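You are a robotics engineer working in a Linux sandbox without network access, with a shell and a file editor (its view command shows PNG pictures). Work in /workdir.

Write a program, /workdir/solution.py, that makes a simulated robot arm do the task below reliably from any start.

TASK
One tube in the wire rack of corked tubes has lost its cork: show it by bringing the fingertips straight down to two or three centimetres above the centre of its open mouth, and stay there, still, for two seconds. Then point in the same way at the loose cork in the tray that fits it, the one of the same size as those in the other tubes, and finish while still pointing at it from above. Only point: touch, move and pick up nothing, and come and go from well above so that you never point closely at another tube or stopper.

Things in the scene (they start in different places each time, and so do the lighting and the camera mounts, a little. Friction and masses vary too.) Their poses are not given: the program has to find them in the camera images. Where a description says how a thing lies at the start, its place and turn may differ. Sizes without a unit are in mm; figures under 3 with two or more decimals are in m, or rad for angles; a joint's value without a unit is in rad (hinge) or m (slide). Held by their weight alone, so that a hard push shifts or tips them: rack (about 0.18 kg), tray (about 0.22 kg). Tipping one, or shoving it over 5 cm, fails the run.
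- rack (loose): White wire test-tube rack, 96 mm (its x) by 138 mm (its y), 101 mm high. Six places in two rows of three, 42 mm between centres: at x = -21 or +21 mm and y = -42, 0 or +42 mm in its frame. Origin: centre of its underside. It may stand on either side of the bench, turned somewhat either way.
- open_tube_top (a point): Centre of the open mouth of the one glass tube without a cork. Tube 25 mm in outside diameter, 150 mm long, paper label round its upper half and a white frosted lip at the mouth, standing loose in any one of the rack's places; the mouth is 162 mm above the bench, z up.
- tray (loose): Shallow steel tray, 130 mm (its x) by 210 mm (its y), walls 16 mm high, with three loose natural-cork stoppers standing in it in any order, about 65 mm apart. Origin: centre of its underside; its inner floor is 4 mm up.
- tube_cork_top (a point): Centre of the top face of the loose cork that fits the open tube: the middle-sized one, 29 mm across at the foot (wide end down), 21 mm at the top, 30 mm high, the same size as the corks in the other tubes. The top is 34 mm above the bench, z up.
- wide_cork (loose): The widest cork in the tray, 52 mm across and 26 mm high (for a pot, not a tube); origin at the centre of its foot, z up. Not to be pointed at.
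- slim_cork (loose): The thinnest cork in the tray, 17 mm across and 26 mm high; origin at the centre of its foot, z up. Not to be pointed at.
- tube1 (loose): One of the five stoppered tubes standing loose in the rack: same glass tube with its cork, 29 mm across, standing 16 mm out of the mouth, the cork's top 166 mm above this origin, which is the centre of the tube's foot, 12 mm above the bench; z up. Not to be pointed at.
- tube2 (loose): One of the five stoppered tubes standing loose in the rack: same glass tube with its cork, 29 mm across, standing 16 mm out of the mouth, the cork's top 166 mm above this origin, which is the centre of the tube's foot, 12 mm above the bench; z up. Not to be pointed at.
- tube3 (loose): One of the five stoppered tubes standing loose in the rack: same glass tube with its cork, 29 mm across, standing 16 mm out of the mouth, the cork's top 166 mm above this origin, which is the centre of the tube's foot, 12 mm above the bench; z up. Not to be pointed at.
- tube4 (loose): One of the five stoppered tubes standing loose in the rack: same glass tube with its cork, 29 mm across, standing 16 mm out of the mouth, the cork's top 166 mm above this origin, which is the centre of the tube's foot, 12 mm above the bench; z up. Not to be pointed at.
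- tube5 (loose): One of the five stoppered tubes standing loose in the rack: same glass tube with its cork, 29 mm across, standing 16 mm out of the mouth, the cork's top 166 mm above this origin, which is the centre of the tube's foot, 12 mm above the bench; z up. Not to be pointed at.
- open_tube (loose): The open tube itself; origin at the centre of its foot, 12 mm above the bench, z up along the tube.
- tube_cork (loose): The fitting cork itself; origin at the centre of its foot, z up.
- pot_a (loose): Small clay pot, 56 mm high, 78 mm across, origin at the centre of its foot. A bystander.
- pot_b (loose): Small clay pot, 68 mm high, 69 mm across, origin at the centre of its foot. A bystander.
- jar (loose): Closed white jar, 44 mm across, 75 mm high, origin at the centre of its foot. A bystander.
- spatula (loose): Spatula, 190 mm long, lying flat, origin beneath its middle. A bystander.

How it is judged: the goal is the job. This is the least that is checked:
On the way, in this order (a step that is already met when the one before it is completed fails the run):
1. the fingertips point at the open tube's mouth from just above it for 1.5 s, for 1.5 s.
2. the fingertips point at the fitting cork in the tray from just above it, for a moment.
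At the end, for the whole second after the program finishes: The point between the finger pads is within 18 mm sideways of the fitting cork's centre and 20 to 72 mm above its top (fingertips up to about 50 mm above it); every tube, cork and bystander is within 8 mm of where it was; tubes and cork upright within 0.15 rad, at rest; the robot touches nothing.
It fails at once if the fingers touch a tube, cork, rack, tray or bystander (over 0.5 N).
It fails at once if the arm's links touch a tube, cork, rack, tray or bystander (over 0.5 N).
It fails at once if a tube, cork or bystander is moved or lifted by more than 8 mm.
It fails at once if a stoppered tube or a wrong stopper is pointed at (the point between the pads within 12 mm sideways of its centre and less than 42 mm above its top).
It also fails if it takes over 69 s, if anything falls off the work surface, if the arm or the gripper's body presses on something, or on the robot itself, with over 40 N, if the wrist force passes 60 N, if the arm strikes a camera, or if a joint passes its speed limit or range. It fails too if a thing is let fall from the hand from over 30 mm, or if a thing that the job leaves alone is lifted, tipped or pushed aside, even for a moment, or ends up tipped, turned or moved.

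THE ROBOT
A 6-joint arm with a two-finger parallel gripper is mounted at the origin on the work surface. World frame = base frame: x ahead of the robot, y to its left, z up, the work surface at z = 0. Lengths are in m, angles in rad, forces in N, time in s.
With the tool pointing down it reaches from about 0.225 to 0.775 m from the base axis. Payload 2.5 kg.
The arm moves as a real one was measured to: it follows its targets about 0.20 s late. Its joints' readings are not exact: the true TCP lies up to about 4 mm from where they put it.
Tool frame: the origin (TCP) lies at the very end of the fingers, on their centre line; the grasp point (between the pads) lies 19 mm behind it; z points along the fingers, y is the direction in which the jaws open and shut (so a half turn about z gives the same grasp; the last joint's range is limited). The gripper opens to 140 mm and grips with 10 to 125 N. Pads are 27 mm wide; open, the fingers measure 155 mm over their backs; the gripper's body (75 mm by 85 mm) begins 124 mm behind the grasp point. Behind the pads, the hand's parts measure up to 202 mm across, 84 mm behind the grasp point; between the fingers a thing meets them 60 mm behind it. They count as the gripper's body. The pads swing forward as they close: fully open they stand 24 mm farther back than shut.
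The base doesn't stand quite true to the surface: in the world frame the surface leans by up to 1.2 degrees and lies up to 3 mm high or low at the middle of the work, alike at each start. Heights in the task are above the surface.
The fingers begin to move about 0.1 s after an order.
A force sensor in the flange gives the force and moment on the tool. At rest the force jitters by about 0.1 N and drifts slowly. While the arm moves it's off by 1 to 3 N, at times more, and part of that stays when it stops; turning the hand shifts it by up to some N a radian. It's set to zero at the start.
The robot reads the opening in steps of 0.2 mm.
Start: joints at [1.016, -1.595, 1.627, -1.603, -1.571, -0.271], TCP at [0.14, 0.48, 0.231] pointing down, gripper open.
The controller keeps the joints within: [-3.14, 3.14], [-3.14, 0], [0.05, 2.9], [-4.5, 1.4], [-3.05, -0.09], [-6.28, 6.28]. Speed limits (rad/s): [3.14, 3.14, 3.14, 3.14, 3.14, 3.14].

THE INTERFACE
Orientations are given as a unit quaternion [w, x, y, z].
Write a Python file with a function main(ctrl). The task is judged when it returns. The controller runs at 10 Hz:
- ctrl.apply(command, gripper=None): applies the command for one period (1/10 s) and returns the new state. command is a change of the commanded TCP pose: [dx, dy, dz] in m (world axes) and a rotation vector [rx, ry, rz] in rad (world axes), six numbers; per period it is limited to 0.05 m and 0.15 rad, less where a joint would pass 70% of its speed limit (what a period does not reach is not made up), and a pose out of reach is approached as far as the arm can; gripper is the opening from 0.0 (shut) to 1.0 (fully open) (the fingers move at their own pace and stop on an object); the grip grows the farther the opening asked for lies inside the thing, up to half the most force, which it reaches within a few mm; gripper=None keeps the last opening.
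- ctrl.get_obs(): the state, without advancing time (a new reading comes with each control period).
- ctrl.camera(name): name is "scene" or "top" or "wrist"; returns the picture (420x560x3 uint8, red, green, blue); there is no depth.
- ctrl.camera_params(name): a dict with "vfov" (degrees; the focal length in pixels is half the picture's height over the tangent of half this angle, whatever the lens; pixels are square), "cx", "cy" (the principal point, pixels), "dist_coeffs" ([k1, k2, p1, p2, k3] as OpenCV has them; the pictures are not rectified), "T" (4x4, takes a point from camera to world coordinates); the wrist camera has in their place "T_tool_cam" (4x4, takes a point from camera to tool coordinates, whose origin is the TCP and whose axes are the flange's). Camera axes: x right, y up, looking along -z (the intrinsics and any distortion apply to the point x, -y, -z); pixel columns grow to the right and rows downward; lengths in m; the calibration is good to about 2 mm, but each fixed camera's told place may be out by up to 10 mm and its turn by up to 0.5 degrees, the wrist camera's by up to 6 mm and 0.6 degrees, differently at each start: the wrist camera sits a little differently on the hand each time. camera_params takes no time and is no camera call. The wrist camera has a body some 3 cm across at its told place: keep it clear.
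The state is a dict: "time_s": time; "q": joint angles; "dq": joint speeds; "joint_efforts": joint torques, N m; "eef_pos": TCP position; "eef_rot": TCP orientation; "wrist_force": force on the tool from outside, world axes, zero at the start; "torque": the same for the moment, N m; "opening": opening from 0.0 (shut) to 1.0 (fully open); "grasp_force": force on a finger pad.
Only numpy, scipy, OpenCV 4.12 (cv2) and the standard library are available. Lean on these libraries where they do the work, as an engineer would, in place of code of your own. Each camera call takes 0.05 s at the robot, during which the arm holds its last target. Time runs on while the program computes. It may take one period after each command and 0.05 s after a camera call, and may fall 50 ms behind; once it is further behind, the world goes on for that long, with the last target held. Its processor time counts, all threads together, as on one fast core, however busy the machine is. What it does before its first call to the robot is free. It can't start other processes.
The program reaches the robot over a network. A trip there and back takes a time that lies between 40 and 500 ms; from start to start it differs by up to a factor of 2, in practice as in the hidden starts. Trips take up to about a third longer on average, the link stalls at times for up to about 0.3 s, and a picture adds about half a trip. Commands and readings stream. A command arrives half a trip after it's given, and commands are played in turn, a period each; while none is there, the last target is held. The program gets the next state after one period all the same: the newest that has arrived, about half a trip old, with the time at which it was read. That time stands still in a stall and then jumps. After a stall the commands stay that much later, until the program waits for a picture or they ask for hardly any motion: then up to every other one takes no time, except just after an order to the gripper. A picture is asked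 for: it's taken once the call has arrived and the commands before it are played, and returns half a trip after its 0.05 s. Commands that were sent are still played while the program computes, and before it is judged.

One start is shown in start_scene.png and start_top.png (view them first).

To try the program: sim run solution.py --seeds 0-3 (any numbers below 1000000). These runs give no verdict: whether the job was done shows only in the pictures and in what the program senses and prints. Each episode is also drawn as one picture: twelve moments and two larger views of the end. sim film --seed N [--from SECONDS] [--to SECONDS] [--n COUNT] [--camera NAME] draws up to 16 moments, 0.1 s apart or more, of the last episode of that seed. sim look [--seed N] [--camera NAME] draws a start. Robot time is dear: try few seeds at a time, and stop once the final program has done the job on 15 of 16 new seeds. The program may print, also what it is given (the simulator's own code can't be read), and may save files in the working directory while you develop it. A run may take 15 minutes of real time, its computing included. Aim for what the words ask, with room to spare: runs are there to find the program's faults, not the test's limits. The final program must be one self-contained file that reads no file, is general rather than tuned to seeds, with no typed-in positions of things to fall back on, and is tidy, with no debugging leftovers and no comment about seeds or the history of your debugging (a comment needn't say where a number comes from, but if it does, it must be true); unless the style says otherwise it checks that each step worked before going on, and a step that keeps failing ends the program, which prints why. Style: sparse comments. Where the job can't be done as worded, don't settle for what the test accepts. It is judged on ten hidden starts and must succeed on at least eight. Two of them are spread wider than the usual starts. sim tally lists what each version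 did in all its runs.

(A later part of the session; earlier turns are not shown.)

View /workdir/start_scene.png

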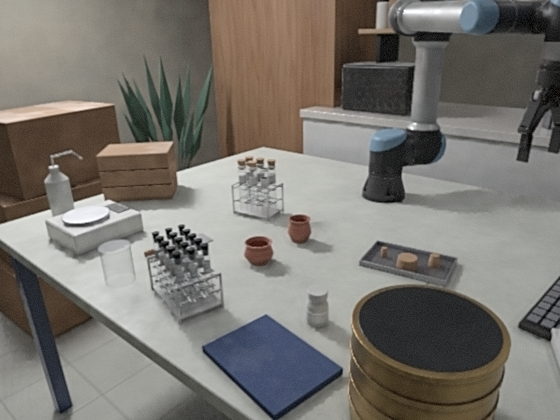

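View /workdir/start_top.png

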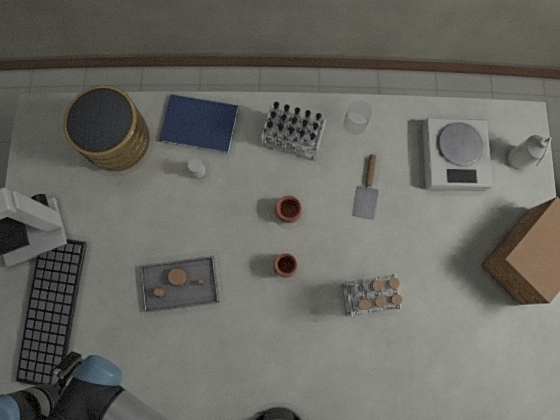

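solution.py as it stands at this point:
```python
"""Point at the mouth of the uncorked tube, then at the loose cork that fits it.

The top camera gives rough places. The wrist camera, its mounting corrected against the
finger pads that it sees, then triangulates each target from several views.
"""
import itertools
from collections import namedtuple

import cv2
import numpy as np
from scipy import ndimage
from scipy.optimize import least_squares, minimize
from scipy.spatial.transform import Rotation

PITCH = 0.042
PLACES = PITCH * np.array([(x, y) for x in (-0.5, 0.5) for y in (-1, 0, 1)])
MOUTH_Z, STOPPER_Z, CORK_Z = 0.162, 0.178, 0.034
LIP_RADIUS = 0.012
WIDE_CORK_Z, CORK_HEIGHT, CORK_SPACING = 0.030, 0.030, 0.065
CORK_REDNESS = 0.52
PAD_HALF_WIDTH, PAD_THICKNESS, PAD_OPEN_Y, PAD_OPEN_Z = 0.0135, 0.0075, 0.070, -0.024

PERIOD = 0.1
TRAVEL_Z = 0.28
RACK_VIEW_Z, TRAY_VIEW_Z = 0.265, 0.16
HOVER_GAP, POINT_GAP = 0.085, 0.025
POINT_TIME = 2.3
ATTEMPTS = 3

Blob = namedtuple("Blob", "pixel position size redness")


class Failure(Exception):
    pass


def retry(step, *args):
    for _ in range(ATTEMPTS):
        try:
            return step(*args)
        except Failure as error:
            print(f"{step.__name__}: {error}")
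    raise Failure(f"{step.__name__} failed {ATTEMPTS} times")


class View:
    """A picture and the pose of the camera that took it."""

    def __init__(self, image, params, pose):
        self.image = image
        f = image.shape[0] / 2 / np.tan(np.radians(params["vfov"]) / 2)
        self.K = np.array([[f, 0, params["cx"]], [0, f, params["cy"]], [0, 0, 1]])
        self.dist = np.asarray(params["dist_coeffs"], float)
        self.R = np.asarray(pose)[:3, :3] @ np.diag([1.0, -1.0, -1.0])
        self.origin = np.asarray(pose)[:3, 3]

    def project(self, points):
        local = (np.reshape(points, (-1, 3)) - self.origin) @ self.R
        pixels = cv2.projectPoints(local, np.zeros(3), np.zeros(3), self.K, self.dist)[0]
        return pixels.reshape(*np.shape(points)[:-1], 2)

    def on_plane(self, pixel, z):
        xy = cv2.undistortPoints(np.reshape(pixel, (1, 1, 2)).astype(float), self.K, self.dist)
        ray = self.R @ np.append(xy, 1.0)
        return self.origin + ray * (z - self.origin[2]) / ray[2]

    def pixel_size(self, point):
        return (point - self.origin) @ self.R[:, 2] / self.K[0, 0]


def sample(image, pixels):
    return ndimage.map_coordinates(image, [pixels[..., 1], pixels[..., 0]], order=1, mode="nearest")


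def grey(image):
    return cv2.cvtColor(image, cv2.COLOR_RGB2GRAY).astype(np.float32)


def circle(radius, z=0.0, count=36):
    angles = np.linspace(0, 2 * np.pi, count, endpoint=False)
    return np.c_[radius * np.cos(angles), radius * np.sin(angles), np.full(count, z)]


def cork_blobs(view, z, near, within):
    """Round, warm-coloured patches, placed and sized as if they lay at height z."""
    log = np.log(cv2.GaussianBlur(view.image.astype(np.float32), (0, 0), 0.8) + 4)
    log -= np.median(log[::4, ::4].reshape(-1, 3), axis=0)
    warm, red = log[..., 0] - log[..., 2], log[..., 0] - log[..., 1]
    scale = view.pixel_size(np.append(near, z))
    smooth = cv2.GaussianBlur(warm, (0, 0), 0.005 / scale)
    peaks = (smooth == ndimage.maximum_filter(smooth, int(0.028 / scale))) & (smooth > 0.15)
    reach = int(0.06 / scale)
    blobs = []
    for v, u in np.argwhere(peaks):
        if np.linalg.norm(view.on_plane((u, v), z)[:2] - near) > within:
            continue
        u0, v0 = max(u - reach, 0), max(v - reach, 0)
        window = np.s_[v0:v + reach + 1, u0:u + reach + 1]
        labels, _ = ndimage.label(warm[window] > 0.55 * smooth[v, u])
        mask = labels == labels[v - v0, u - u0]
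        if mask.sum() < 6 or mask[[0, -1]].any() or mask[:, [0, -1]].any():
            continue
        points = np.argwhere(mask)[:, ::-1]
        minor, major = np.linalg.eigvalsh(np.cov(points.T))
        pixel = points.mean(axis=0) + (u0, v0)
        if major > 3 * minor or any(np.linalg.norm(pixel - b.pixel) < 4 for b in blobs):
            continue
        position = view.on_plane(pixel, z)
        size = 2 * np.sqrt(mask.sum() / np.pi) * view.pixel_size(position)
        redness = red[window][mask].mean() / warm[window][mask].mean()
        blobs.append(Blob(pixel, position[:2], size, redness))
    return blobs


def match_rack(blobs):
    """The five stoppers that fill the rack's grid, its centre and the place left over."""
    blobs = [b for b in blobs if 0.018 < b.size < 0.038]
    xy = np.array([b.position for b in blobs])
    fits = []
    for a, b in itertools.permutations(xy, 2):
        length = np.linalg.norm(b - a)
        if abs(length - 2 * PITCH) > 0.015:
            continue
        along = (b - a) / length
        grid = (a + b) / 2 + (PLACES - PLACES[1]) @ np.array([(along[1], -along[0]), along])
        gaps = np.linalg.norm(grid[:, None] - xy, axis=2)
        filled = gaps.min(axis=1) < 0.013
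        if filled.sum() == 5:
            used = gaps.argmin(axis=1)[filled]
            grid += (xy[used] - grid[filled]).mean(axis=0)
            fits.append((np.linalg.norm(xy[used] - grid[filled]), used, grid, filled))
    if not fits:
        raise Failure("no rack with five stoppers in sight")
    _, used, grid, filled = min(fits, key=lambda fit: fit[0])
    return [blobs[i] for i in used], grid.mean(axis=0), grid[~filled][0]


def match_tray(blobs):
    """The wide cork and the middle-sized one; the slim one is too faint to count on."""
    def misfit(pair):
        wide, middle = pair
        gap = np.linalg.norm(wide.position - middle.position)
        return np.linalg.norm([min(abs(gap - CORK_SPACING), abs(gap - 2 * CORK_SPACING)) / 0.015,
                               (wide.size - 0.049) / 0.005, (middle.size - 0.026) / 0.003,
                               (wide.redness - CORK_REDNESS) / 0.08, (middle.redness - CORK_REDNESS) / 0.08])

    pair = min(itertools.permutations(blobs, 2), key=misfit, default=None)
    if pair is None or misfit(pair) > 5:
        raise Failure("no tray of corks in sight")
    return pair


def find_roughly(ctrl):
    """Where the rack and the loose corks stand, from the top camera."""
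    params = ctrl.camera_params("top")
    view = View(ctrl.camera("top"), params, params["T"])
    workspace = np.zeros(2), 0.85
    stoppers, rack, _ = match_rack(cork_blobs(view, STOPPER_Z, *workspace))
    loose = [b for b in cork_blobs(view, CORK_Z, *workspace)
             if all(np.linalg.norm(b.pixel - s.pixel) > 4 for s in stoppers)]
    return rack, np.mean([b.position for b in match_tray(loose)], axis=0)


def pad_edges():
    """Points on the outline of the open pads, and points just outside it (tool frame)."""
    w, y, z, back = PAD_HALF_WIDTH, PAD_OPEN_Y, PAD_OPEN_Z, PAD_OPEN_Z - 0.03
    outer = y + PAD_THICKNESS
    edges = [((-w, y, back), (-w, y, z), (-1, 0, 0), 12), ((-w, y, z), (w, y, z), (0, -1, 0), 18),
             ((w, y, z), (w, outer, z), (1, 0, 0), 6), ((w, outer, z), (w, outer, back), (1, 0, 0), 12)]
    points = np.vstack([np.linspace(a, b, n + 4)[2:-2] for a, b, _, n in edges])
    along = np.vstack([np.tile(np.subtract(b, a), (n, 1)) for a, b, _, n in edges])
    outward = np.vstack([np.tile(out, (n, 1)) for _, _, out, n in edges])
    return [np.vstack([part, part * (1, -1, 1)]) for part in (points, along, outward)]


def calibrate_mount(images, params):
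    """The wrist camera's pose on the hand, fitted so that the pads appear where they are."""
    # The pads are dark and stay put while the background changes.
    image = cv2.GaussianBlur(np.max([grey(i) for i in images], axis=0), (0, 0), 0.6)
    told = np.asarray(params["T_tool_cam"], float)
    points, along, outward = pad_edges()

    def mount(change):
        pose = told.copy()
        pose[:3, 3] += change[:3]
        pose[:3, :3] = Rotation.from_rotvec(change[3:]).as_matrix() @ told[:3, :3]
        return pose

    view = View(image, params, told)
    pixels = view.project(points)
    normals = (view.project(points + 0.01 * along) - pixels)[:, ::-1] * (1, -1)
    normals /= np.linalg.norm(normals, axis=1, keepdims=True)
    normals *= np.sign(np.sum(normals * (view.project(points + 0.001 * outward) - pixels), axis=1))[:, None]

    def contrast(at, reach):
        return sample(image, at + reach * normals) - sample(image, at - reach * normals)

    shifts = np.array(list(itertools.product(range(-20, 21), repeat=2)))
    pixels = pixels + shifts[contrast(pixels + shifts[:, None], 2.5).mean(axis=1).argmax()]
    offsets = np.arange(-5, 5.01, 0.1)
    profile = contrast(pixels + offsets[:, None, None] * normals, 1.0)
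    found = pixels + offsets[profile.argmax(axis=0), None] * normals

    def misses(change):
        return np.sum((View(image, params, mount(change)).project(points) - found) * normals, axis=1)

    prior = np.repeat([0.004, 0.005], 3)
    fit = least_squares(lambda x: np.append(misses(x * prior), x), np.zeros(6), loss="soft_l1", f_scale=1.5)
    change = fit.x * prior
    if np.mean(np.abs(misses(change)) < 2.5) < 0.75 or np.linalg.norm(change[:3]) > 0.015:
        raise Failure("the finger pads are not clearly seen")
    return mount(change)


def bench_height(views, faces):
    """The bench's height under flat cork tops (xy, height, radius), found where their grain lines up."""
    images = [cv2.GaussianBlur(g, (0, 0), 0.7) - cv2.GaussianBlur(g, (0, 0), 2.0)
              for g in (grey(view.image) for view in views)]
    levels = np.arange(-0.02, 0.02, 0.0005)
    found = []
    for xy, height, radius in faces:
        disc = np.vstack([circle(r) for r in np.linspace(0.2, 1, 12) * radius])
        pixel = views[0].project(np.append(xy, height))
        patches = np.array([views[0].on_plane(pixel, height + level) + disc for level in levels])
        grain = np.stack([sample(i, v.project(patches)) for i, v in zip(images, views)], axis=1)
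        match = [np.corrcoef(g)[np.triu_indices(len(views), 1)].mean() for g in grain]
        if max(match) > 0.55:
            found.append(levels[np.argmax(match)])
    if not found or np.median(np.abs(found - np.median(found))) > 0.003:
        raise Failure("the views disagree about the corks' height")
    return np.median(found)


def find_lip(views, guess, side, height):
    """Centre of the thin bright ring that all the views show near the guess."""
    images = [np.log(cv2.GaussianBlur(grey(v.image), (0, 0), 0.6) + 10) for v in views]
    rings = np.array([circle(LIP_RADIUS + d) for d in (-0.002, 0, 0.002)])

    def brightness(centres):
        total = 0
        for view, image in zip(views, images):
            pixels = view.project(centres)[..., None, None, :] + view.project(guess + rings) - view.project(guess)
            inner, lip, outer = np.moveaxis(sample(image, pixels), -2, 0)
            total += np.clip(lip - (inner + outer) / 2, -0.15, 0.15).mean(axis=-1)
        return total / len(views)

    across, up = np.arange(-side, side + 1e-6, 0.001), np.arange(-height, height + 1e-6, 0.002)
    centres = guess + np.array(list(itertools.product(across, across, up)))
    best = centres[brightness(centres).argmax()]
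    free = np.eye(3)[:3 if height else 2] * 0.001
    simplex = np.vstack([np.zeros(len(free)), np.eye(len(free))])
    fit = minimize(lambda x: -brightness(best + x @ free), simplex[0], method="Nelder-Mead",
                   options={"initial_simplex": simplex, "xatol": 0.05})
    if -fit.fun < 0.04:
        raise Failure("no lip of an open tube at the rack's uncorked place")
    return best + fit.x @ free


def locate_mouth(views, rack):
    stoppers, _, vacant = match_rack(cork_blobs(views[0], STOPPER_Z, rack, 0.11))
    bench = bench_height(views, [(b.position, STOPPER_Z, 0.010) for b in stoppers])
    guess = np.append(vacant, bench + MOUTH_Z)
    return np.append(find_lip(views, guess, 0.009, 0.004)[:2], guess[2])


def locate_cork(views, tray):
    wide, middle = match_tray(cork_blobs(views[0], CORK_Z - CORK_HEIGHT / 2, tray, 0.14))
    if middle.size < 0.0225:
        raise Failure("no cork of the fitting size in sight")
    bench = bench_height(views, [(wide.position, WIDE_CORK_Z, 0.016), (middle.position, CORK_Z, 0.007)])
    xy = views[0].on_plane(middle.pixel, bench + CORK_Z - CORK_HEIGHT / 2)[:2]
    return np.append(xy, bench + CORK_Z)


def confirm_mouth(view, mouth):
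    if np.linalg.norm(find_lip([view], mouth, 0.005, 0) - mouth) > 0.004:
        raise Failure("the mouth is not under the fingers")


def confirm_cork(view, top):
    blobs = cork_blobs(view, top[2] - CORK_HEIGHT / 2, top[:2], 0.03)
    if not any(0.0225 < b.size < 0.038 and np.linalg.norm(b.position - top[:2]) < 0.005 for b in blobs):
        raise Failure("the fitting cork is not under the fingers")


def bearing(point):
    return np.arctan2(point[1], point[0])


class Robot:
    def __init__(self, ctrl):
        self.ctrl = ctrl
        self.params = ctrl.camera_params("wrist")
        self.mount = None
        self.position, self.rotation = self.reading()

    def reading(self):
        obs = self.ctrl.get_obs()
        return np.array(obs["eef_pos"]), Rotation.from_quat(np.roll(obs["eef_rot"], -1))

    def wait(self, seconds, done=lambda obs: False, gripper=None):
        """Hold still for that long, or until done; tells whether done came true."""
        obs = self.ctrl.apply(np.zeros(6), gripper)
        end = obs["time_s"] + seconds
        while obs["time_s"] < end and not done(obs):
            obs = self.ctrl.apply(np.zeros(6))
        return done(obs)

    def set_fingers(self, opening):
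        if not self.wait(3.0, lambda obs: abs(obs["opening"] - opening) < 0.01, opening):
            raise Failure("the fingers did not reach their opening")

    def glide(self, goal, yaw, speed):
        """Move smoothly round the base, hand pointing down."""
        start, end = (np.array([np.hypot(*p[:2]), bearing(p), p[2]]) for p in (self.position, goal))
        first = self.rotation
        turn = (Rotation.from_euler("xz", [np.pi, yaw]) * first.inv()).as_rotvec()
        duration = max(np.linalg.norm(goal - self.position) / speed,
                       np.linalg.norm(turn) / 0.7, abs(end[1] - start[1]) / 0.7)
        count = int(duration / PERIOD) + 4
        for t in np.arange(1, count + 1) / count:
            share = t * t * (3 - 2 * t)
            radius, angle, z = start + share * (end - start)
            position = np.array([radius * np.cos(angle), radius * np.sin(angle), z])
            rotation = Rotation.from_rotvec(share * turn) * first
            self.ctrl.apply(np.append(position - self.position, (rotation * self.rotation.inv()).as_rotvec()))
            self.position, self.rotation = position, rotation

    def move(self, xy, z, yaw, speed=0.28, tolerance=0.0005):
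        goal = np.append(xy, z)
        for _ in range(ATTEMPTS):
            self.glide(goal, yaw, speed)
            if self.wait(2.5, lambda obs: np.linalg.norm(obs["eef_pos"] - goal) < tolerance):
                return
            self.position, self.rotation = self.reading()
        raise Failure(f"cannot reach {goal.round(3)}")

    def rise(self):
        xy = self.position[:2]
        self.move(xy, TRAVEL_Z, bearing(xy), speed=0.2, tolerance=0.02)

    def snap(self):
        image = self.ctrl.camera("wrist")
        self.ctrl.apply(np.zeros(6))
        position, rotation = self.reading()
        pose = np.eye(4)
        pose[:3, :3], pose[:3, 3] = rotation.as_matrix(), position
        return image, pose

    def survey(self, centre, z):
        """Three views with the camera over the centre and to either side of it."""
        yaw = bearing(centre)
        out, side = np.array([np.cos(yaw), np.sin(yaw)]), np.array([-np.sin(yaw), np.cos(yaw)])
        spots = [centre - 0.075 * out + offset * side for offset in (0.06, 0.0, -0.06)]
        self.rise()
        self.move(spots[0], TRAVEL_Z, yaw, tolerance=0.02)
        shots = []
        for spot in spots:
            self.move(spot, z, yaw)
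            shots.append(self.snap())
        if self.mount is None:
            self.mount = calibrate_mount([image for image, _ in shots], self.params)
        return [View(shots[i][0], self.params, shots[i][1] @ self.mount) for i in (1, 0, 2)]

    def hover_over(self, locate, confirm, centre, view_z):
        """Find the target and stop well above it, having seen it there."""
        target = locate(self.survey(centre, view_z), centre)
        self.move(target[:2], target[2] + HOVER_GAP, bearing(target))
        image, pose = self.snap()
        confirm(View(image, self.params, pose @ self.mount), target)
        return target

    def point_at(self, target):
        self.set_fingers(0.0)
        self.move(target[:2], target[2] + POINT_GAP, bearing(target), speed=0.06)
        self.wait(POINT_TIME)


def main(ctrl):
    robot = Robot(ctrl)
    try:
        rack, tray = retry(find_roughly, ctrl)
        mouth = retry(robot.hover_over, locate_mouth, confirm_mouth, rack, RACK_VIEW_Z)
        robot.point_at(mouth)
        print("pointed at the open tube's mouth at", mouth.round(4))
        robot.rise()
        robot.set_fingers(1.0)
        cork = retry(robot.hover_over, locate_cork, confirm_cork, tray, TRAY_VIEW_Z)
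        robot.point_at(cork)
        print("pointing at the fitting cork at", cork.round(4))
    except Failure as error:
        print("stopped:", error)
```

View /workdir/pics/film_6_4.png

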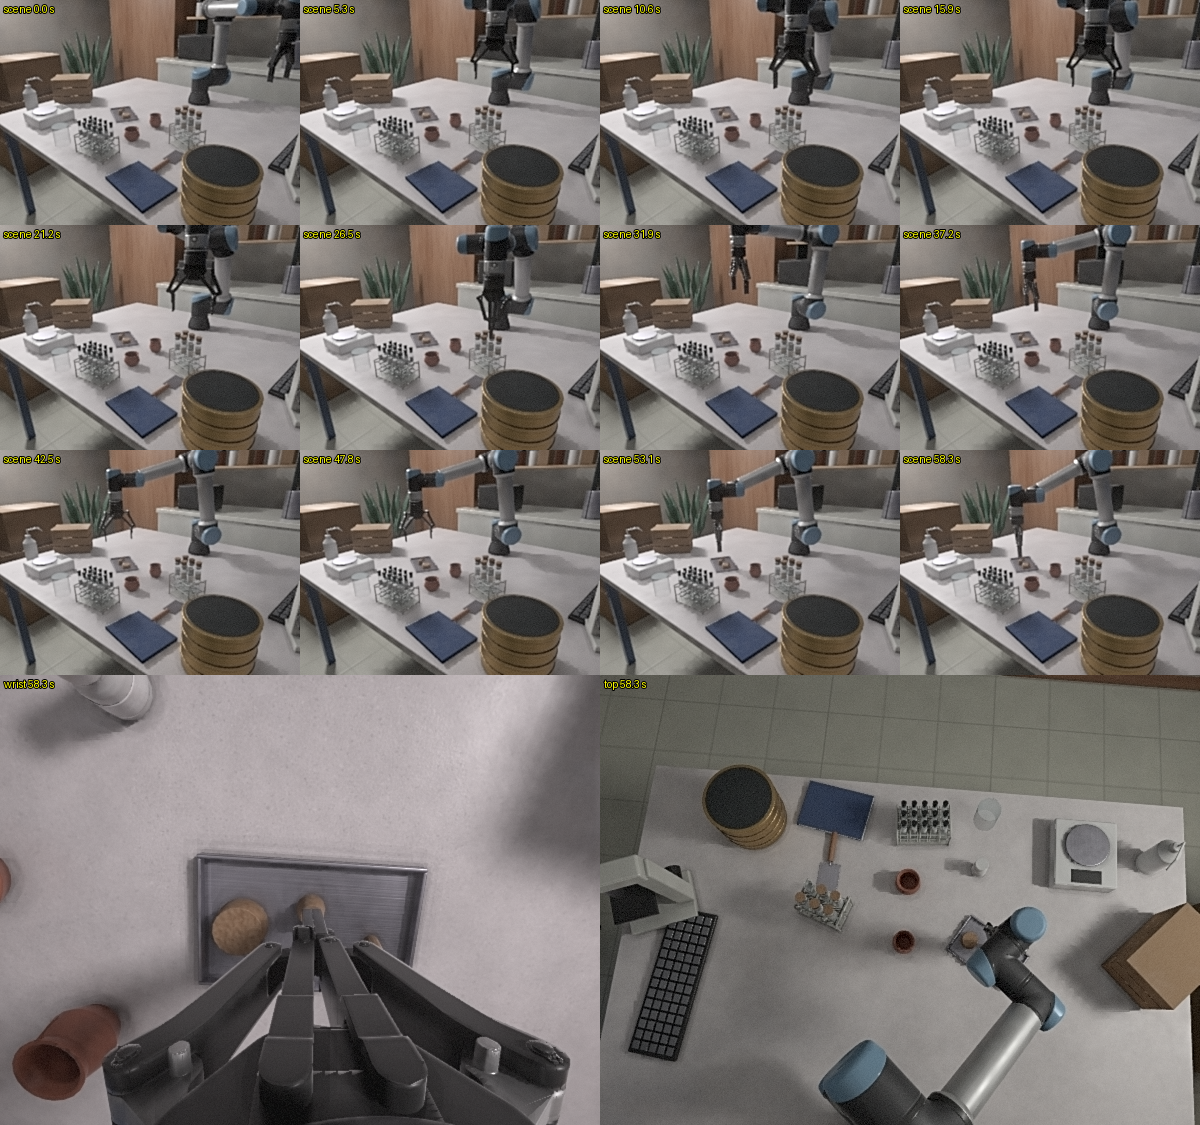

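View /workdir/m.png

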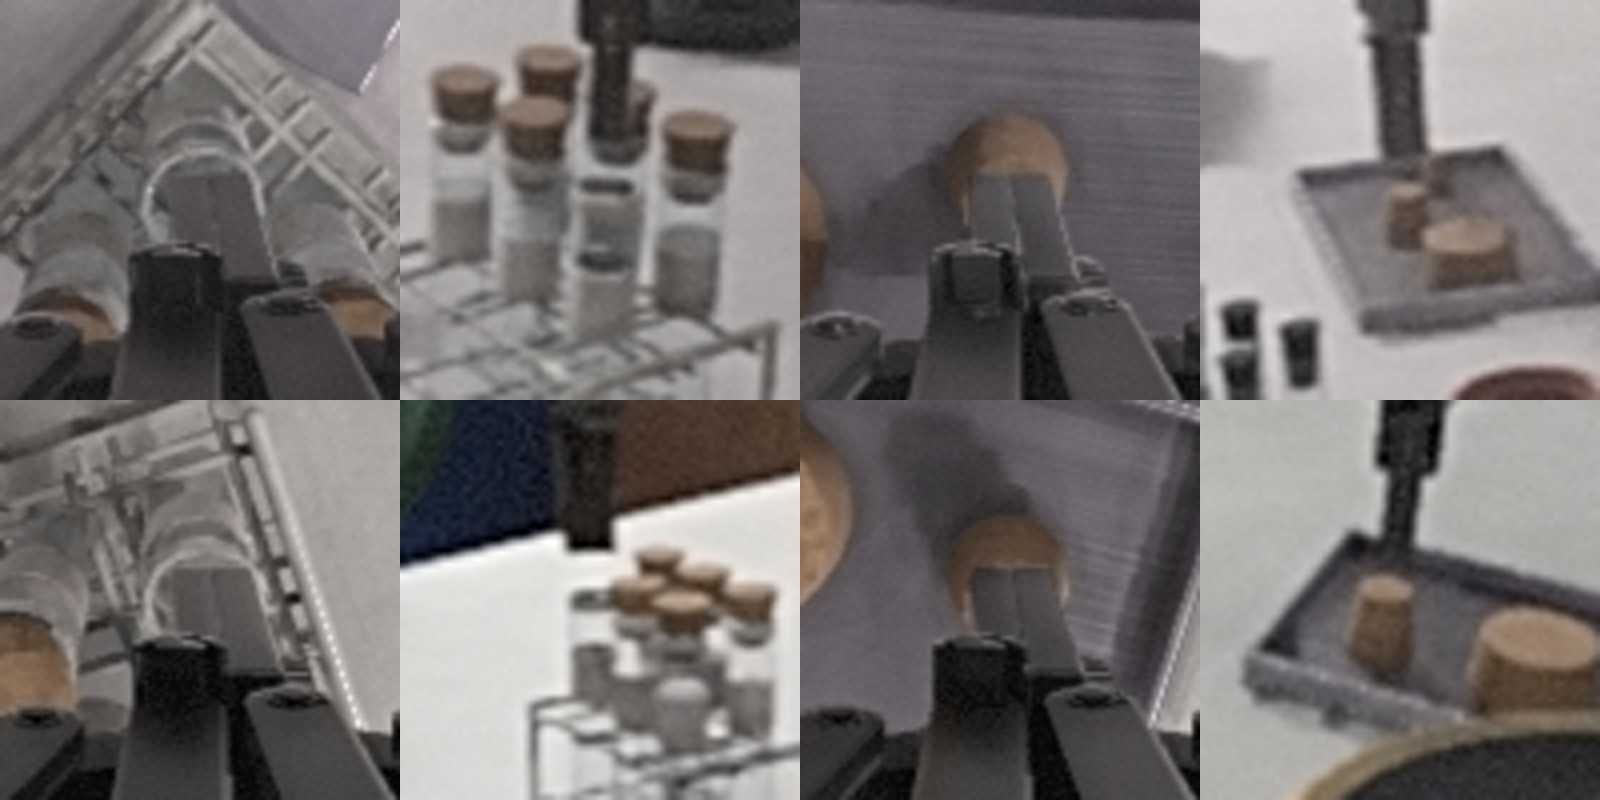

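```bash
cd /workdir; python3 - <<'E'
s=open('solution.py').read()
def rep(a,b):
    global s
    assert s.count(a)==1,a
    s=s.replace(a,b)
def cut(a,b,new):
    global s
    i=s.index(a); j=s.index(b,i); s=s[:i]+new+s[j:]
cut('def match_rack','def match_tray','''def match_rack(blobs):
    """The stoppers that best fill the rack's grid, its centre and the places left over."""
    blobs = [b for b in blobs if 0.018 < b.size < 0.038]
    xy = np.array([b.position for b in blobs])
    fits = []
    for a, b in itertools.permutations(xy, 2):
        length = np.linalg.norm(b - a)
        if abs(length - 2 * PITCH) > 0.015 and abs(length - PITCH) > 0.01:
            continue
        along = (b - a) / length
        grid = a + (PLACES - PLACES[0]) @ np.array([(along[1], -along[0]), along])
        gaps = np.linalg.norm(grid[:, None] - xy, axis=2)
        filled = gaps.min(axis=1) < 0.013
        if filled.sum() in (4, 5):
            used = gaps.argmin(axis=1)[filled]
            grid += (xy[used] - grid[filled]).mean(axis=0)
            fits.append((-filled.sum(), np.linalg.norm(xy[used] - grid[filled]), used, grid, filled))
    if not fits:
        raise Failure("no rack of stoppered tubes in sight")
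    _, _, used, grid, filled = min(fits, key=lambda fit: fit[:2])
    return [blobs[i] for i in used], grid.mean(axis=0), grid[~filled]


''')
cut('def locate_mouth','def locate_cork','''def locate_mouth(views, rack):
    # In any one view a stopper may merge with a pot or a handle behind it.
    for first, view in enumerate(views):
        stoppers, _, vacant = match_rack(cork_blobs(view, STOPPER_Z, rack, 0.14))
        if len(vacant) == 1:
            break
    else:
        raise Failure("no view shows all five stoppers")
    bench = bench_height(views[first:] + views[:first], [(b.position, STOPPER_Z, 0.010) for b in stoppers])
    guess = np.append(vacant, bench + MOUTH_Z)
    return np.append(find_lip(views, guess, 0.009, 0.004)[:2], guess[2])


''')
rep('''        self.mount = None
''','''        self.mount = None
        self.setbacks = itertools.cycle(VIEW_SETBACKS)
''')
rep('''        spots = [centre - 0.075 * out + offset * side for offset in (0.06, 0.0, -0.06)]
''','''        middle = centre - next(self.setbacks) * out
        spots = [middle + offset * side for offset in (VIEW_SPREAD, 0.0, -VIEW_SPREAD)]
''')
rep('HOVER_GAP, POINT_GAP =','''VIEW_SETBACKS = 0.075, 0.065, 0.09  # used in turn, so that a repeated survey gets new views
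VIEW_SPREAD = 0.06
HOVER_GAP, POINT_GAP =''')
open('solution.py','w').write(s)
E
mkdir -p L; for s in $(seq 100 169); do f=$(sim look --seed $s --camera top | sed 's/picture: //'); mv $f L/$s.png; done
cat > off4.py <<'E'
import numpy as np, pickle, glob, cv2
src=open('solution.py').read().replace('    if pair is None or','    global MF; MF=sorted(map(misfit,itertools.permutations(blobs,2)))[:2],pair\n    if pair is None or').replace('    return [blobs[i] for i in used]','    global NR; NR=len(used),np.abs(xy[used]-grid[filled]).max()\n    return [blobs[i] for i in used]')
G={}; exec(src,G)
np.set_printoptions(precision=2,suppress=True,linewidth=200)
class C:
    def __init__(s,im,p): s.im,s.p=im,p
    def camera(s,n): return s.im
    def camera_params(s,n): return s.p
p=pickle.load(open(glob.glob('d/p_*')[0],'rb'))['top'][0]; T=[]
for f in sorted(glob.glob('L/*')):
    im=cv2.imread(f)
    try:
        r,t=G['find_roughly'](C(im[:,:,::-1].copy(),p)); v=G['View'](im,p,p['T'])
        print(f,r,t,G['NR'][0],round(G['NR'][1]*1e3,1),np.array(G['MF'][0]),np.array([(b.size*1e3,b.redness) for b in G['MF'][1]]).ravel())
        cv2.circle(im,tuple(v.project(np.append(r,.178)).astype(int)),30,(0,255,0)); cv2.circle(im,tuple(G['MF'][1][1].pixel.astype(int)),9,(0,0,255))
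    except Exception as e: print(f,'FAIL',e)
    T.append(cv2.resize(im[130:350,70:500],None,fx=.65,fy=.65,interpolation=cv2.INTER_AREA))
cv2.imwrite('m.png',np.vstack([np.hstack(T[k:k+7]) for k in range(0,70,7)]))
E
python3 off4.py
```

View /workdir/m.png

```text
L/100.png [0.49 0.3 ] [ 0.61 -0.15] 5 0.7 [0.87 8.42] [46.93  0.53 25.78  0.57]
L/101.png [ 0.52 -0.32] [0.68 0.2 ] 5 1.0 [0.99 5.08] [49.09  0.51 25.99  0.52]
L/102.png [0.47 0.26] [ 0.63 -0.2 ] 5 1.3 [1.11 5.88] [44.52  0.5  24.35  0.52]
L/103.png [ 0.52 -0.33] [0.45 0.29] 5 0.7 [1.72 3.13] [47.98  0.6  26.75  0.63]
L/104.png [0.59 0.26] [ 0.54 -0.19] 5 0.9 [0.83 8.69] [47.52  0.49 24.65  0.49]
L/105.png [0.46 0.22] [ 0.43 -0.33] 5 0.5 [1.48 8.55] [46.64  0.46 24.49  0.44]
L/106.png [0.54 0.14] [ 0.6  -0.29] 5 0.9 [0.95 4.35] [47.38  0.51 24.21  0.54]
L/107.png [0.58 0.37] [ 0.52 -0.17] 5 1.0 [1.37 4.69] [46.34  0.54 23.34  0.56]
L/108.png [0.66 0.14] [ 0.38 -0.19] 5 0.9 [1.44 6.22] [47.18  0.45 23.69  0.5 ]
L/109.png [ 0.54 -0.35] [0.49 0.31] 5 1.4 [1.42 8.71] [47.54  0.46 25.36  0.46]
L/110.png [0.48 0.13] [ 0.53 -0.33] 5 0.7 [1.35 8.42] [46.11  0.5  24.03  0.5 ]
L/111.png [0.53 0.18] [ 0.58 -0.19] 5 1.0 [1.18 3.7 ] [47.42  0.56 25.56  0.6 ]
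L/112.png [0.49 0.4 ] [ 0.46 -0.15] 5 0.5 [1.16 2.6 ] [47.95  0.47 25.53  0.47]
L/113.png [0.5  0.33] [ 0.49 -0.17] 5 0.8 [0.72 5.52] [46.24  0.5  25.47  0.55]
L/114.png [ 0.64 -0.29] [0.55 0.2 ] 5 1.1 [1.16 6.83] [48.87  0.45 27.57  0.47]
L/115.png [ 0.55 -0.14] [0.63 0.24] 5 0.8 [1.52 8.31] [46.42  0.57 26.26  0.6 ]
L/116.png [0.54 0.4 ] [ 0.64 -0.08] 5 0.8 [0.5  5.65] [48.5   0.53 26.72  0.55]
L/117.png [0.47 0.22] [ 0.62 -0.2 ] 5 0.7 [0.59 7.81] [47.49  0.48 25.31  0.52]
L/118.png [0.45 0.27] [ 0.54 -0.31] 5 0.8 [1.37 8.75] [47.38  0.45 24.34  0.48]
L/119.png [0.55 0.37] [ 0.54 -0.29] 5 0.3 [0.81 8.7 ] [47.42  0.49 24.22  0.53]
L/120.png [0.64 0.23] [ 0.59 -0.1 ] 5 1.3 [1.03 6.32] [48.62  0.51 24.99  0.54]
L/121.png [0.47 0.37] [ 0.54 -0.28] 5 1.0 [0.66 6.74] [46.7   0.54 25.01  0.54]
L/122.png [0.65 0.31] [ 0.56 -0.28] 5 0.9 [1.16 7.9 ] [44.52  0.56 24.53  0.53]
L/123.png [ 0.48 -0.25] [0.56 0.26] 5 1.4 [0.88 3.84] [46.86  0.48 26.08  0.49]
L/124.png [ 0.47 -0.31] [0.5  0.24] 5 0.6 [0.9  8.84] [49.08  0.51 27.56  0.54]
L/125.png [0.56 0.21] [ 0.56 -0.22] 5 0.8 [1.61 8.2 ] [45.43  0.55 24.82  0.61]
L/126.png [0.56 0.33] [ 0.58 -0.23] 5 1.3 [1.21 7.28] [46.33  0.52 23.38  0.55]
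L/127.png [0.49 0.35] [ 0.5  -0.24] 5 0.7 [1.5  8.32] [46.17  0.49 25.51  0.52]
L/128.png [ 0.46 -0.1 ] [0.53 0.16] 5 0.9 [0.85 3.04] [45.55  0.51 24.88  0.54]
L/129.png [ 0.46 -0.16] [0.49 0.1 ] 5 0.9 [1.22 5.3 ] [46.81  0.46 24.51  0.48]
L/130.png [ 0.5  -0.32] [0.62 0.18] 5 2.0 [1.7  8.09] [45.09  0.59 25.15  0.61]
L/131.png [0.52 0.3 ] [ 0.43 -0.13] 5 0.6 [2.32 7.46] [46.52  0.6  24.79  0.67]
L/132.png [ 0.6  -0.29] [0.59 0.22] 5 1.2 [1.36 7.91] [44.86  0.47 23.54  0.49]
L/133.png [0.51 0.29] [ 0.5  -0.33] 5 1.0 [0.72 8.58] [47.3   0.52 25.1   0.56]
L/134.png [ 0.42 -0.24] [0.48 0.16] 5 0.9 [1.6  5.27] [45.79  0.56 25.07  0.61]
L/135.png [0.51 0.23] [ 0.6  -0.19] 5 0.6 [1.26 8.32] [46.31  0.46 25.48  0.48]
L/136.png [0.58 0.31] [ 0.44 -0.22] 5 0.8 [1.23 8.31] [46.19  0.54 25.18  0.56]
L/137.png [0.57 0.32] [ 0.5  -0.27] 5 1.0 [1.25 8.43] [46.57  0.52 25.08  0.54]
L/138.png [ 0.43 -0.3 ] [0.59 0.25] 5 0.7 [1.71 8.12] [44.99  0.58 24.61  0.62]
L/139.png [0.49 0.33] [ 0.51 -0.39] 5 1.1 [0.93 8.98] [48.18  0.53 23.59  0.55]
L/140.png [0.64 0.35] [ 0.46 -0.24] 5 1.2 [1.17 6.75] [47.75  0.5  24.47  0.53]
L/141.png [ 0.61 -0.23] [0.59 0.29] 5 0.8 [1.25 8.34] [46.55  0.52 25.93  0.56]
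L/142.png [ 0.47 -0.1 ] [0.51 0.21] 5 0.9 [1.25 7.59] [46.91  0.51 24.9   0.53]
L/143.png [0.54 0.26] [ 0.53 -0.15] 5 0.9 [0.95 4.75] [45.84  0.51 24.38  0.55]
L/144.png [0.6 0.3] [ 0.61 -0.18] 5 0.5 [0.92 8.38] [46.55  0.52 25.09  0.55]
L/145.png [0.46 0.24] [ 0.47 -0.17] 5 0.4 [1.21 4.  ] [47.23  0.46 25.41  0.46]
L/146.png [0.5  0.26] [ 0.6  -0.21] 5 1.1 [1.38 8.28] [45.99  0.56 25.16  0.6 ]
L/147.png [ 0.6  -0.15] [0.55 0.16] 5 1.2 [1.09 6.61] [46.85  0.48 25.86  0.49]
L/148.png [ 0.59 -0.17] [0.46 0.35] 5 1.0 [1.49 1.58] [49.37  0.5  28.92  0.51]
L/149.png [0.46 0.25] [ 0.52 -0.22] 5 0.9 [0.8  2.16] [48.11  0.48 26.24  0.52]
L/150.png [0.56 0.17] [ 0.61 -0.13] 5 1.0 [0.67 7.49] [46.68  0.53 24.91  0.55]
L/151.png [ 0.61 -0.21] [0.55 0.3 ] 5 1.7 [1.6  8.05] [44.53  0.57 23.78  0.59]
L/152.png [ 0.59 -0.13] [0.58 0.26] 5 1.9 [0.93 8.3 ] [46.15  0.54 24.82  0.57]
L/153.png [0.61 0.38] [ 0.56 -0.21] 5 0.7 [1.51 7.89] [43.78  0.49 23.08  0.5 ]
L/154.png [ 0.6  -0.13] [0.46 0.24] 5 0.6 [2.06 4.57] [45.97  0.41 24.61  0.43]
L/155.png [0.54 0.41] [ 0.56 -0.11] 5 1.0 [0.99 3.4 ] [47.86  0.46 26.25  0.49]
L/156.png [ 0.54 -0.35] [0.36 0.33] 5 1.7 [1.23 7.85] [44.82  0.45 25.88  0.5 ]
L/157.png [ 0.55 -0.18] [0.45 0.33] 5 1.3 [1.67 3.06] [48.16  0.47 24.37  0.46]
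L/158.png [ 0.56 -0.17] [0.52 0.14] 5 0.7 [1.11 6.97] [46.46  0.54 25.78  0.56]
L/159.png [ 0.53 -0.17] [0.49 0.27] 5 0.8 [0.43 3.98] [47.26  0.51 26.33  0.53]
L/160.png [ 0.41 -0.32] [0.65 0.25] 5 1.7 [0.8  6.46] [46.45  0.53 25.26  0.56]
L/161.png [ 0.4  -0.17] [0.46 0.16] 5 0.9 [1.72 3.92] [44.72  0.57 23.62  0.61]
L/162.png [ 0.38 -0.31] [0.53 0.25] 5 1.2 [0.61 5.54] [47.71  0.5  26.44  0.55]
L/163.png [0.52 0.33] [ 0.46 -0.16] 5 1.3 [1.02 7.7 ] [46.96  0.52 24.39  0.54]
L/164.png [0.49 0.31] [ 0.45 -0.29] 5 0.6 [2.11 8.45] [46.08  0.42 23.5   0.42]
L/165.png [0.48 0.22] [ 0.64 -0.17] 5 0.7 [1.63 6.26] [46.12  0.52 24.42  0.54]
L/166.png [ 0.56 -0.27] [0.45 0.18] 5 1.1 [1.05 7.54] [50.24  0.47 27.78  0.5 ]
L/167.png [0.57 0.34] [ 0.57 -0.37] 5 0.7 [2.06 8.31] [44.65  0.57 22.4   0.62]
L/168.png [0.44 0.17] [ 0.51 -0.16] 5 1.0 [1.26 6.54] [47.67  0.46 24.94  0.47]
L/169.png [0.51 0.23] [ 0.57 -0.23] 5 0.6 [1.   6.84] [51.04  0.46 27.17  0.49]
```

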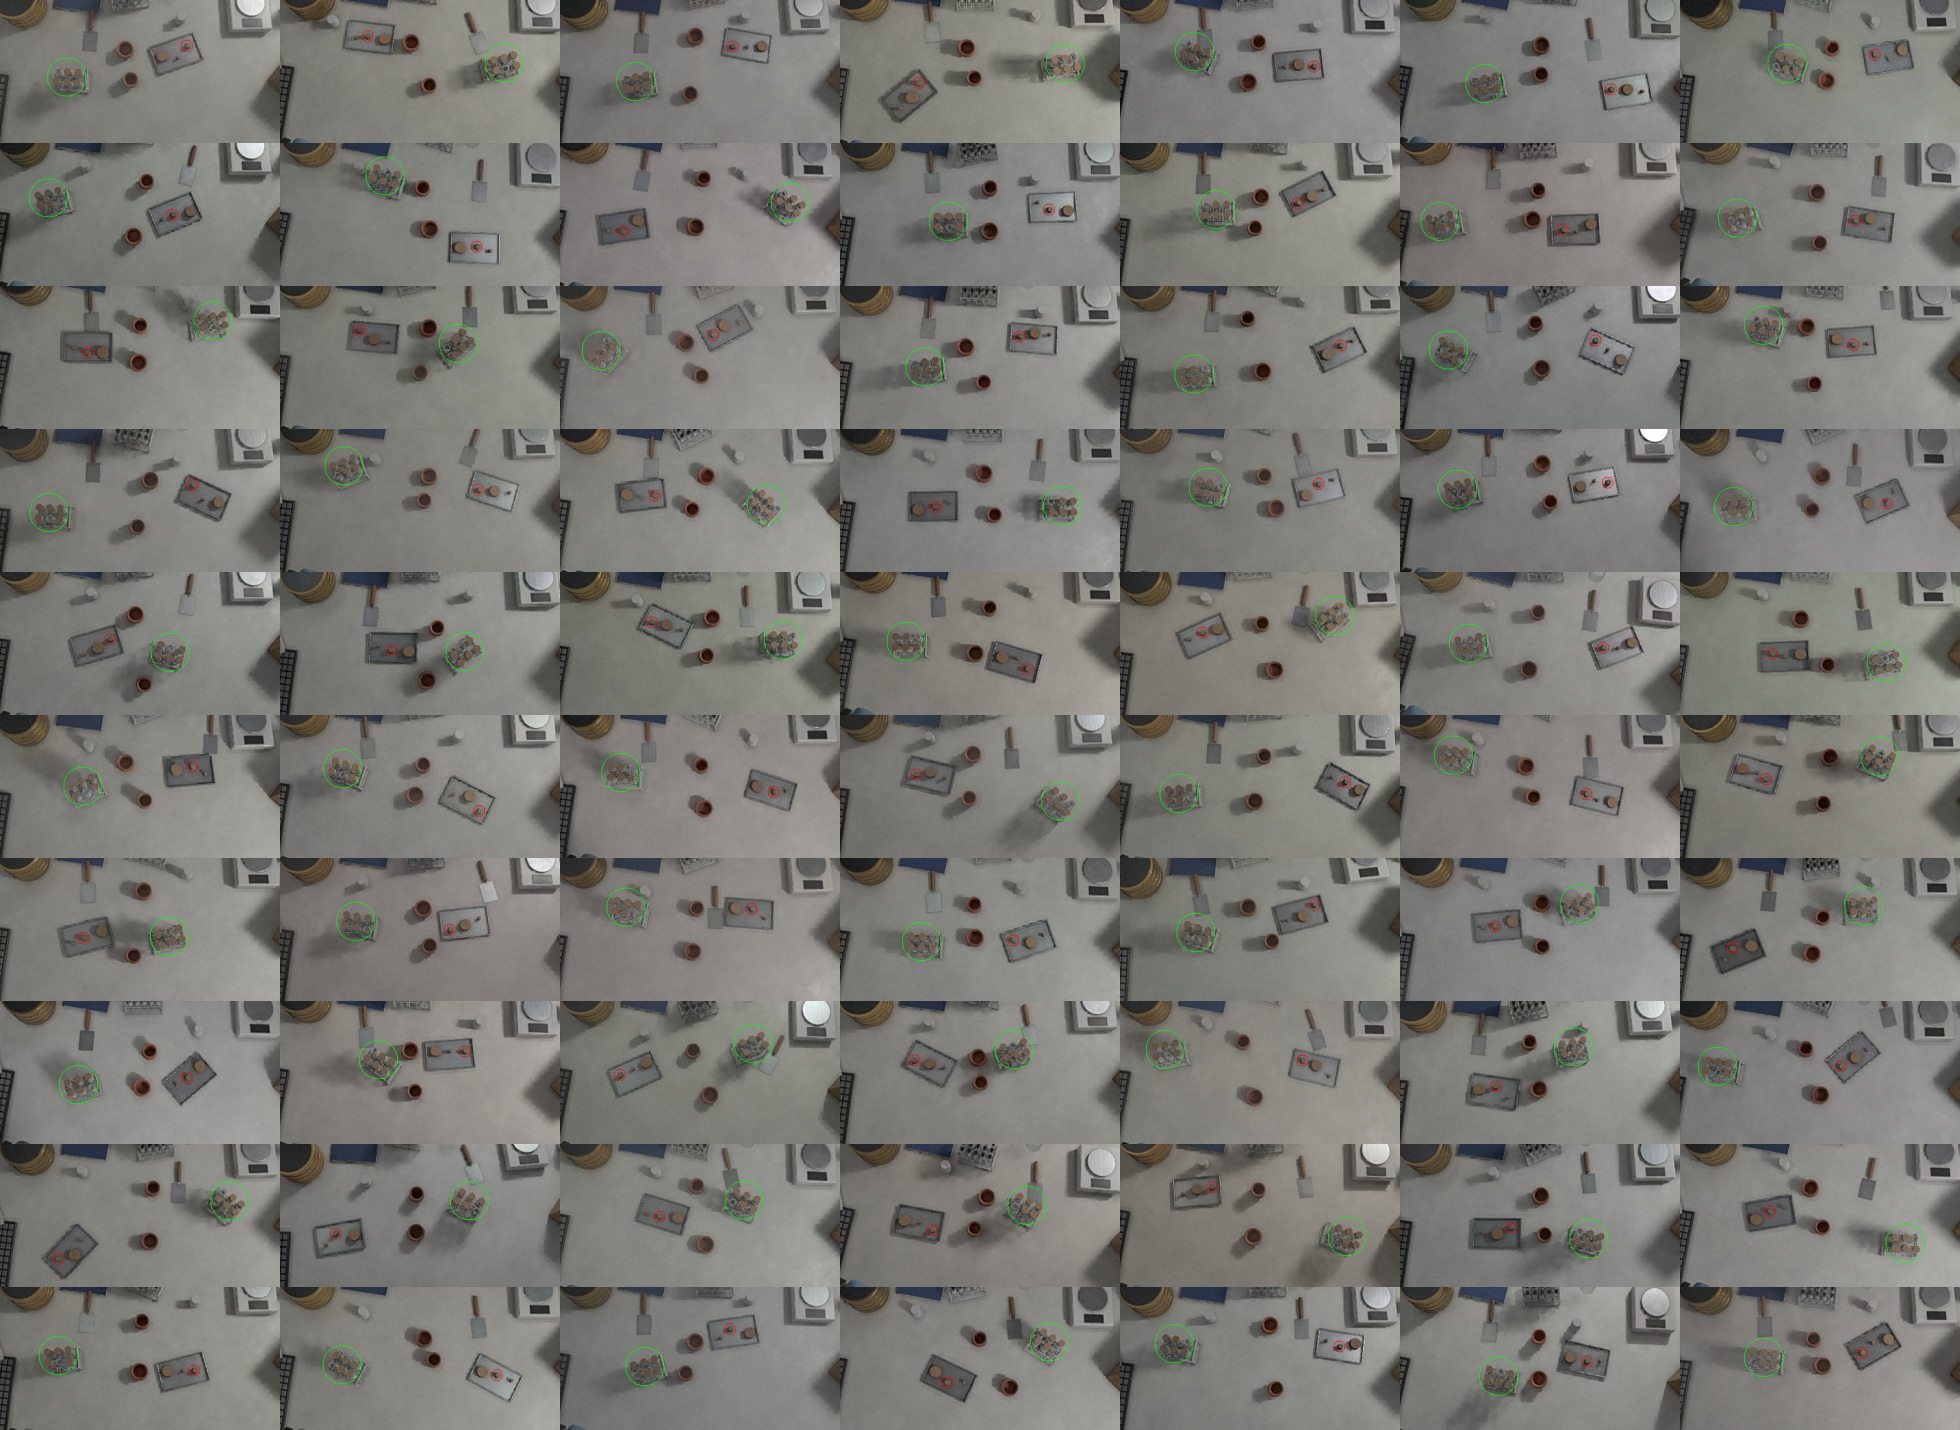

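```bash
cd /workdir; sed -i 's|(middle.size - 0.026) / 0.003|(middle.size - 0.028) / 0.003|' solution.py; python3 off4.py | grep -c FAIL
cat > mk.py <<'E'
s=open('solution.py').read()
s=s.replace('    if -fit.fun < 0.04:','    print("  lip",round(-fit.fun,3),"floor",round(float(np.percentile(brightness(centres[::23]),90)),3),((best+fit.x@free-guess)*1e3).round(1))\n    if -fit.fun < 0.04:')
s=s.replace('        if max(match) > 0.55:','        print("  face",round(max(match),2),round(levels[np.argmax(match)]*1e3,1),end="")\n        if max(match) > 0.55:')
s=s.replace('    if pair is None or','    print("  tray",[(round(float(b.size)*1e3),round(float(b.redness),2)) for b in blobs],np.round(sorted(map(misfit,itertools.permutations(blobs,2)))[:2],1))\n    if pair is None or')
s=s.replace('    if np.mean(np.abs(misses(change))','    print("  pads",np.mean(np.abs(misses(change)) < 2.5).round(2))\n    if np.mean(np.abs(misses(change))')
s=s.replace('    if not any(0.0225','    print("  conf",[(round(float(b.size)*1e3),((b.position-top[:2])*1e3).round(1)) for b in blobs])\n    if not any(0.0225')
open('dev.py','w').write(s+open('devtail.py').read()+'SPIN=False\n')
E
python3 mk.py; sim run dev.py --seeds 122,148,156,115,139,155
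```

```text
0
seed 122: ran (34.22 s, 0.32 s of it while the program computed)
  peaks (forces smoothed over 0.04 s; joint_speed as a share of its limit): {'wrist_N': 0.93, 'joint_speed': 0.2}
  printed:
      tray [(74, 0.77), (25, 0.54), (45, 0.56), (65, 0.78)] [1.5 7.4]
      pads 1.0
      face 0.94 0.5  face 0.94 -0.5  face 0.94 -0.5  face 0.91 0.0  face 0.93 -1.0  lip 0.111 floor 0.012 [-0.4 -0.5 -1.2]
      lip 0.109 floor 0.028 [ 0.  -0.1  0. ]
    pointed at the open tube's mouth at [0.6051 0.3395 0.1615]
      tray [(17, 0.52), (49, 0.53), (26, 0.53)] [0.7 3.8]
      face 0.94 2.0  face 0.94 1.5  conf [(27, array([1.2, 0.3]))]
    pointing at the fitting cork at [ 0.557  -0.2609  0.0358]
    mount [ 2.9 -1.6 -1.8]
    d/r_1799219533159.pkl
seed 148: ran (33.67 s, 0.33 s of it while the program computed)
  peaks (forces smoothed over 0.04 s; joint_speed as a share of its limit): {'wrist_N': 0.92, 'joint_speed': 0.23}
  printed:
      tray [(46, 0.76), (49, 0.5), (29, 0.51), (55, 0.71), (21, 0.54)] [1.1 2.3]
      pads 1.0
      face 0.93 2.0  face 0.93 2.0  face 0.93 2.0  face 0.89 1.5  face 0.92 1.5  lip 0.139 floor 0.011 [-0.4 -0.9 -1.2]
      lip 0.133 floor 0.014 [-0.2  0.4  0. ]
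    pointed at the open tube's mouth at [ 0.6017 -0.2186  0.164 ]
      tray [(27, 0.49), (19, 0.51), (49, 0.49)] [1.2 3. ]
      face 0.94 -3.0  face 0.92 -2.5  conf [(26, array([-0. ,  1.1]))]
    pointing at the fitting cork at [0.4668 0.3774 0.0313]
    mount [-2.2  0.   3. ]
    d/r_1799219532053.pkl
seed 156: ran (36.06 s, 0.33 s of it while the program computed)
  peaks (forces smoothed over 0.04 s; joint_speed as a share of its limit): {'wrist_N': 0.93, 'joint_speed': 0.24}
  printed:
      tray [(47, 0.72), (58, 0.7), (46, 0.46), (26, 0.52)] [1.3 7.5]
      pads 1.0
      face 0.96 2.5  face 0.96 3.0  face 0.95 3.0  face 0.94 3.0  face 0.94 3.5  lip 0.138 floor 0.014 [ 0.5 -0.9 -0.7]
      lip 0.15 floor 0.008 [0. 0. 0.]
    pointed at the open tube's mouth at [ 0.6061 -0.3271  0.165 ]
      tray [(25, 0.47), (17, 0.5), (48, 0.45)] [1.5 3.9]
      face 0.96 -3.5  face 0.88 -3.0  conf [(27, array([-0.2,  1.7]))]
    pointing at the fitting cork at [0.3621 0.373  0.0308]
    mount [ 3.6 -2.  -0.4]
    d/r_1799219534319.pkl
seed 115: ran (34.39 s, 0.34 s of it while the program computed)
  peaks (forces smoothed over 0.04 s; joint_speed as a share of its limit): {'wrist_N': 1.05, 'joint_speed': 0.25}
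  printed:
      tray [(56, 0.71), (26, 0.62), (46, 0.57), (61, 0.77)] [1.8 7.6]
      pads 1.0
      face 0.93 1.5  face 0.94 1.5  face 0.94 0.5  face 0.93 1.5  face 0.95 1.5  lip 0.15 floor 0.006 [ 0. -1. -2.]
      lip 0.15 floor 0.006 [0.6 0.1 0. ]
    pointed at the open tube's mouth at [ 0.5276 -0.107   0.1635]
      tray [(25, 0.57), (48, 0.57), (17, 0.62)] [1.5 3.9]
      face 0.93 -1.0  face 0.95 0.5  conf [(26, array([1.1, 1.1]))]
    pointing at the fitting cork at [0.6346 0.2584 0.0338]
    mount [-1.5 -0.4 -4.4]
    d/r_1799219533877.pkl
seed 139: ran (31.92 s, 0.35 s of it while the program computed)
  peaks (forces smoothed over 0.04 s; joint_speed as a share of its limit): {'wrist_N': 0.92, 'joint_speed': 0.2}
  printed:
      tray [(65, 0.76), (24, 0.55), (49, 0.53), (67, 0.74)] [1.4 8.5]
      pads 0.97
      face 0.92 -2.5  face 0.92 -2.5  face 0.95 -1.5  face 0.92 -3.5  face 0.94 -3.0  lip 0.113 floor 0.012 [ 0.2 -0.8 -0.4]
      lip 0.099 floor 0.014 [-0.5  0.1  0. ]
    pointed at the open tube's mouth at [0.4591 0.2646 0.1595]
      tray [(50, 0.47), (26, 0.48), (19, 0.5)] [1.1 3.1]
      face 0.94 4.0  face 0.95 2.0  conf [(27, array([ 1.6, -0.1]))]
    pointing at the fitting cork at [ 0.5602 -0.3927  0.037 ]
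    mount [4.3 0.1 3.6]
    d/r_1799219560955.pkl
seed 155: ran (34.46 s, 0.35 s of it while the program computed)
  peaks (forces smoothed over 0.04 s; joint_speed as a share of its limit): {'wrist_N': 0.97, 'joint_speed': 0.19}
  printed:
      tray [(47, 0.75), (47, 0.46), (26, 0.48), (58, 0.71)] [1.3 3.4]
      pads 1.0
      face 0.93 -2.5  face 0.95 -2.5  face 0.93 -2.0  face 0.95 -2.5  face 0.92 -2.5  lip 0.097 floor 0.01 [-0.3 -0.5  0.5]
      lip 0.101 floor 0.019 [-0.3 -0.8  0. ]
    pointed at the open tube's mouth at [0.5244 0.3835 0.1595]
      tray [(17, 0.48), (49, 0.45), (25, 0.46)] [1.5 3.7]
      face 0.95 0.5  face 0.91 0.5  conf [(26, array([0.6, 0.1]))]
    pointing at the fitting cork at [ 0.5786 -0.1124  0.0345]
    mount [ 3.3 -0.6 -2.8]
    d/r_1799219562581.pkl
seed 115 drawn, picture: /workdir/pics/film_12_115.png
seed 122 drawn, picture: /workdir/pics/film_12_122.png
seed 139 drawn, picture: /workdir/pics/film_12_139.png
seed 148 drawn, picture: /workdir/pics/film_12_148.png
seed 155 drawn, picture: /workdir/pics/film_12_155.png
seed 156 drawn, picture: /workdir/pics/film_12_156.png
6 run
```

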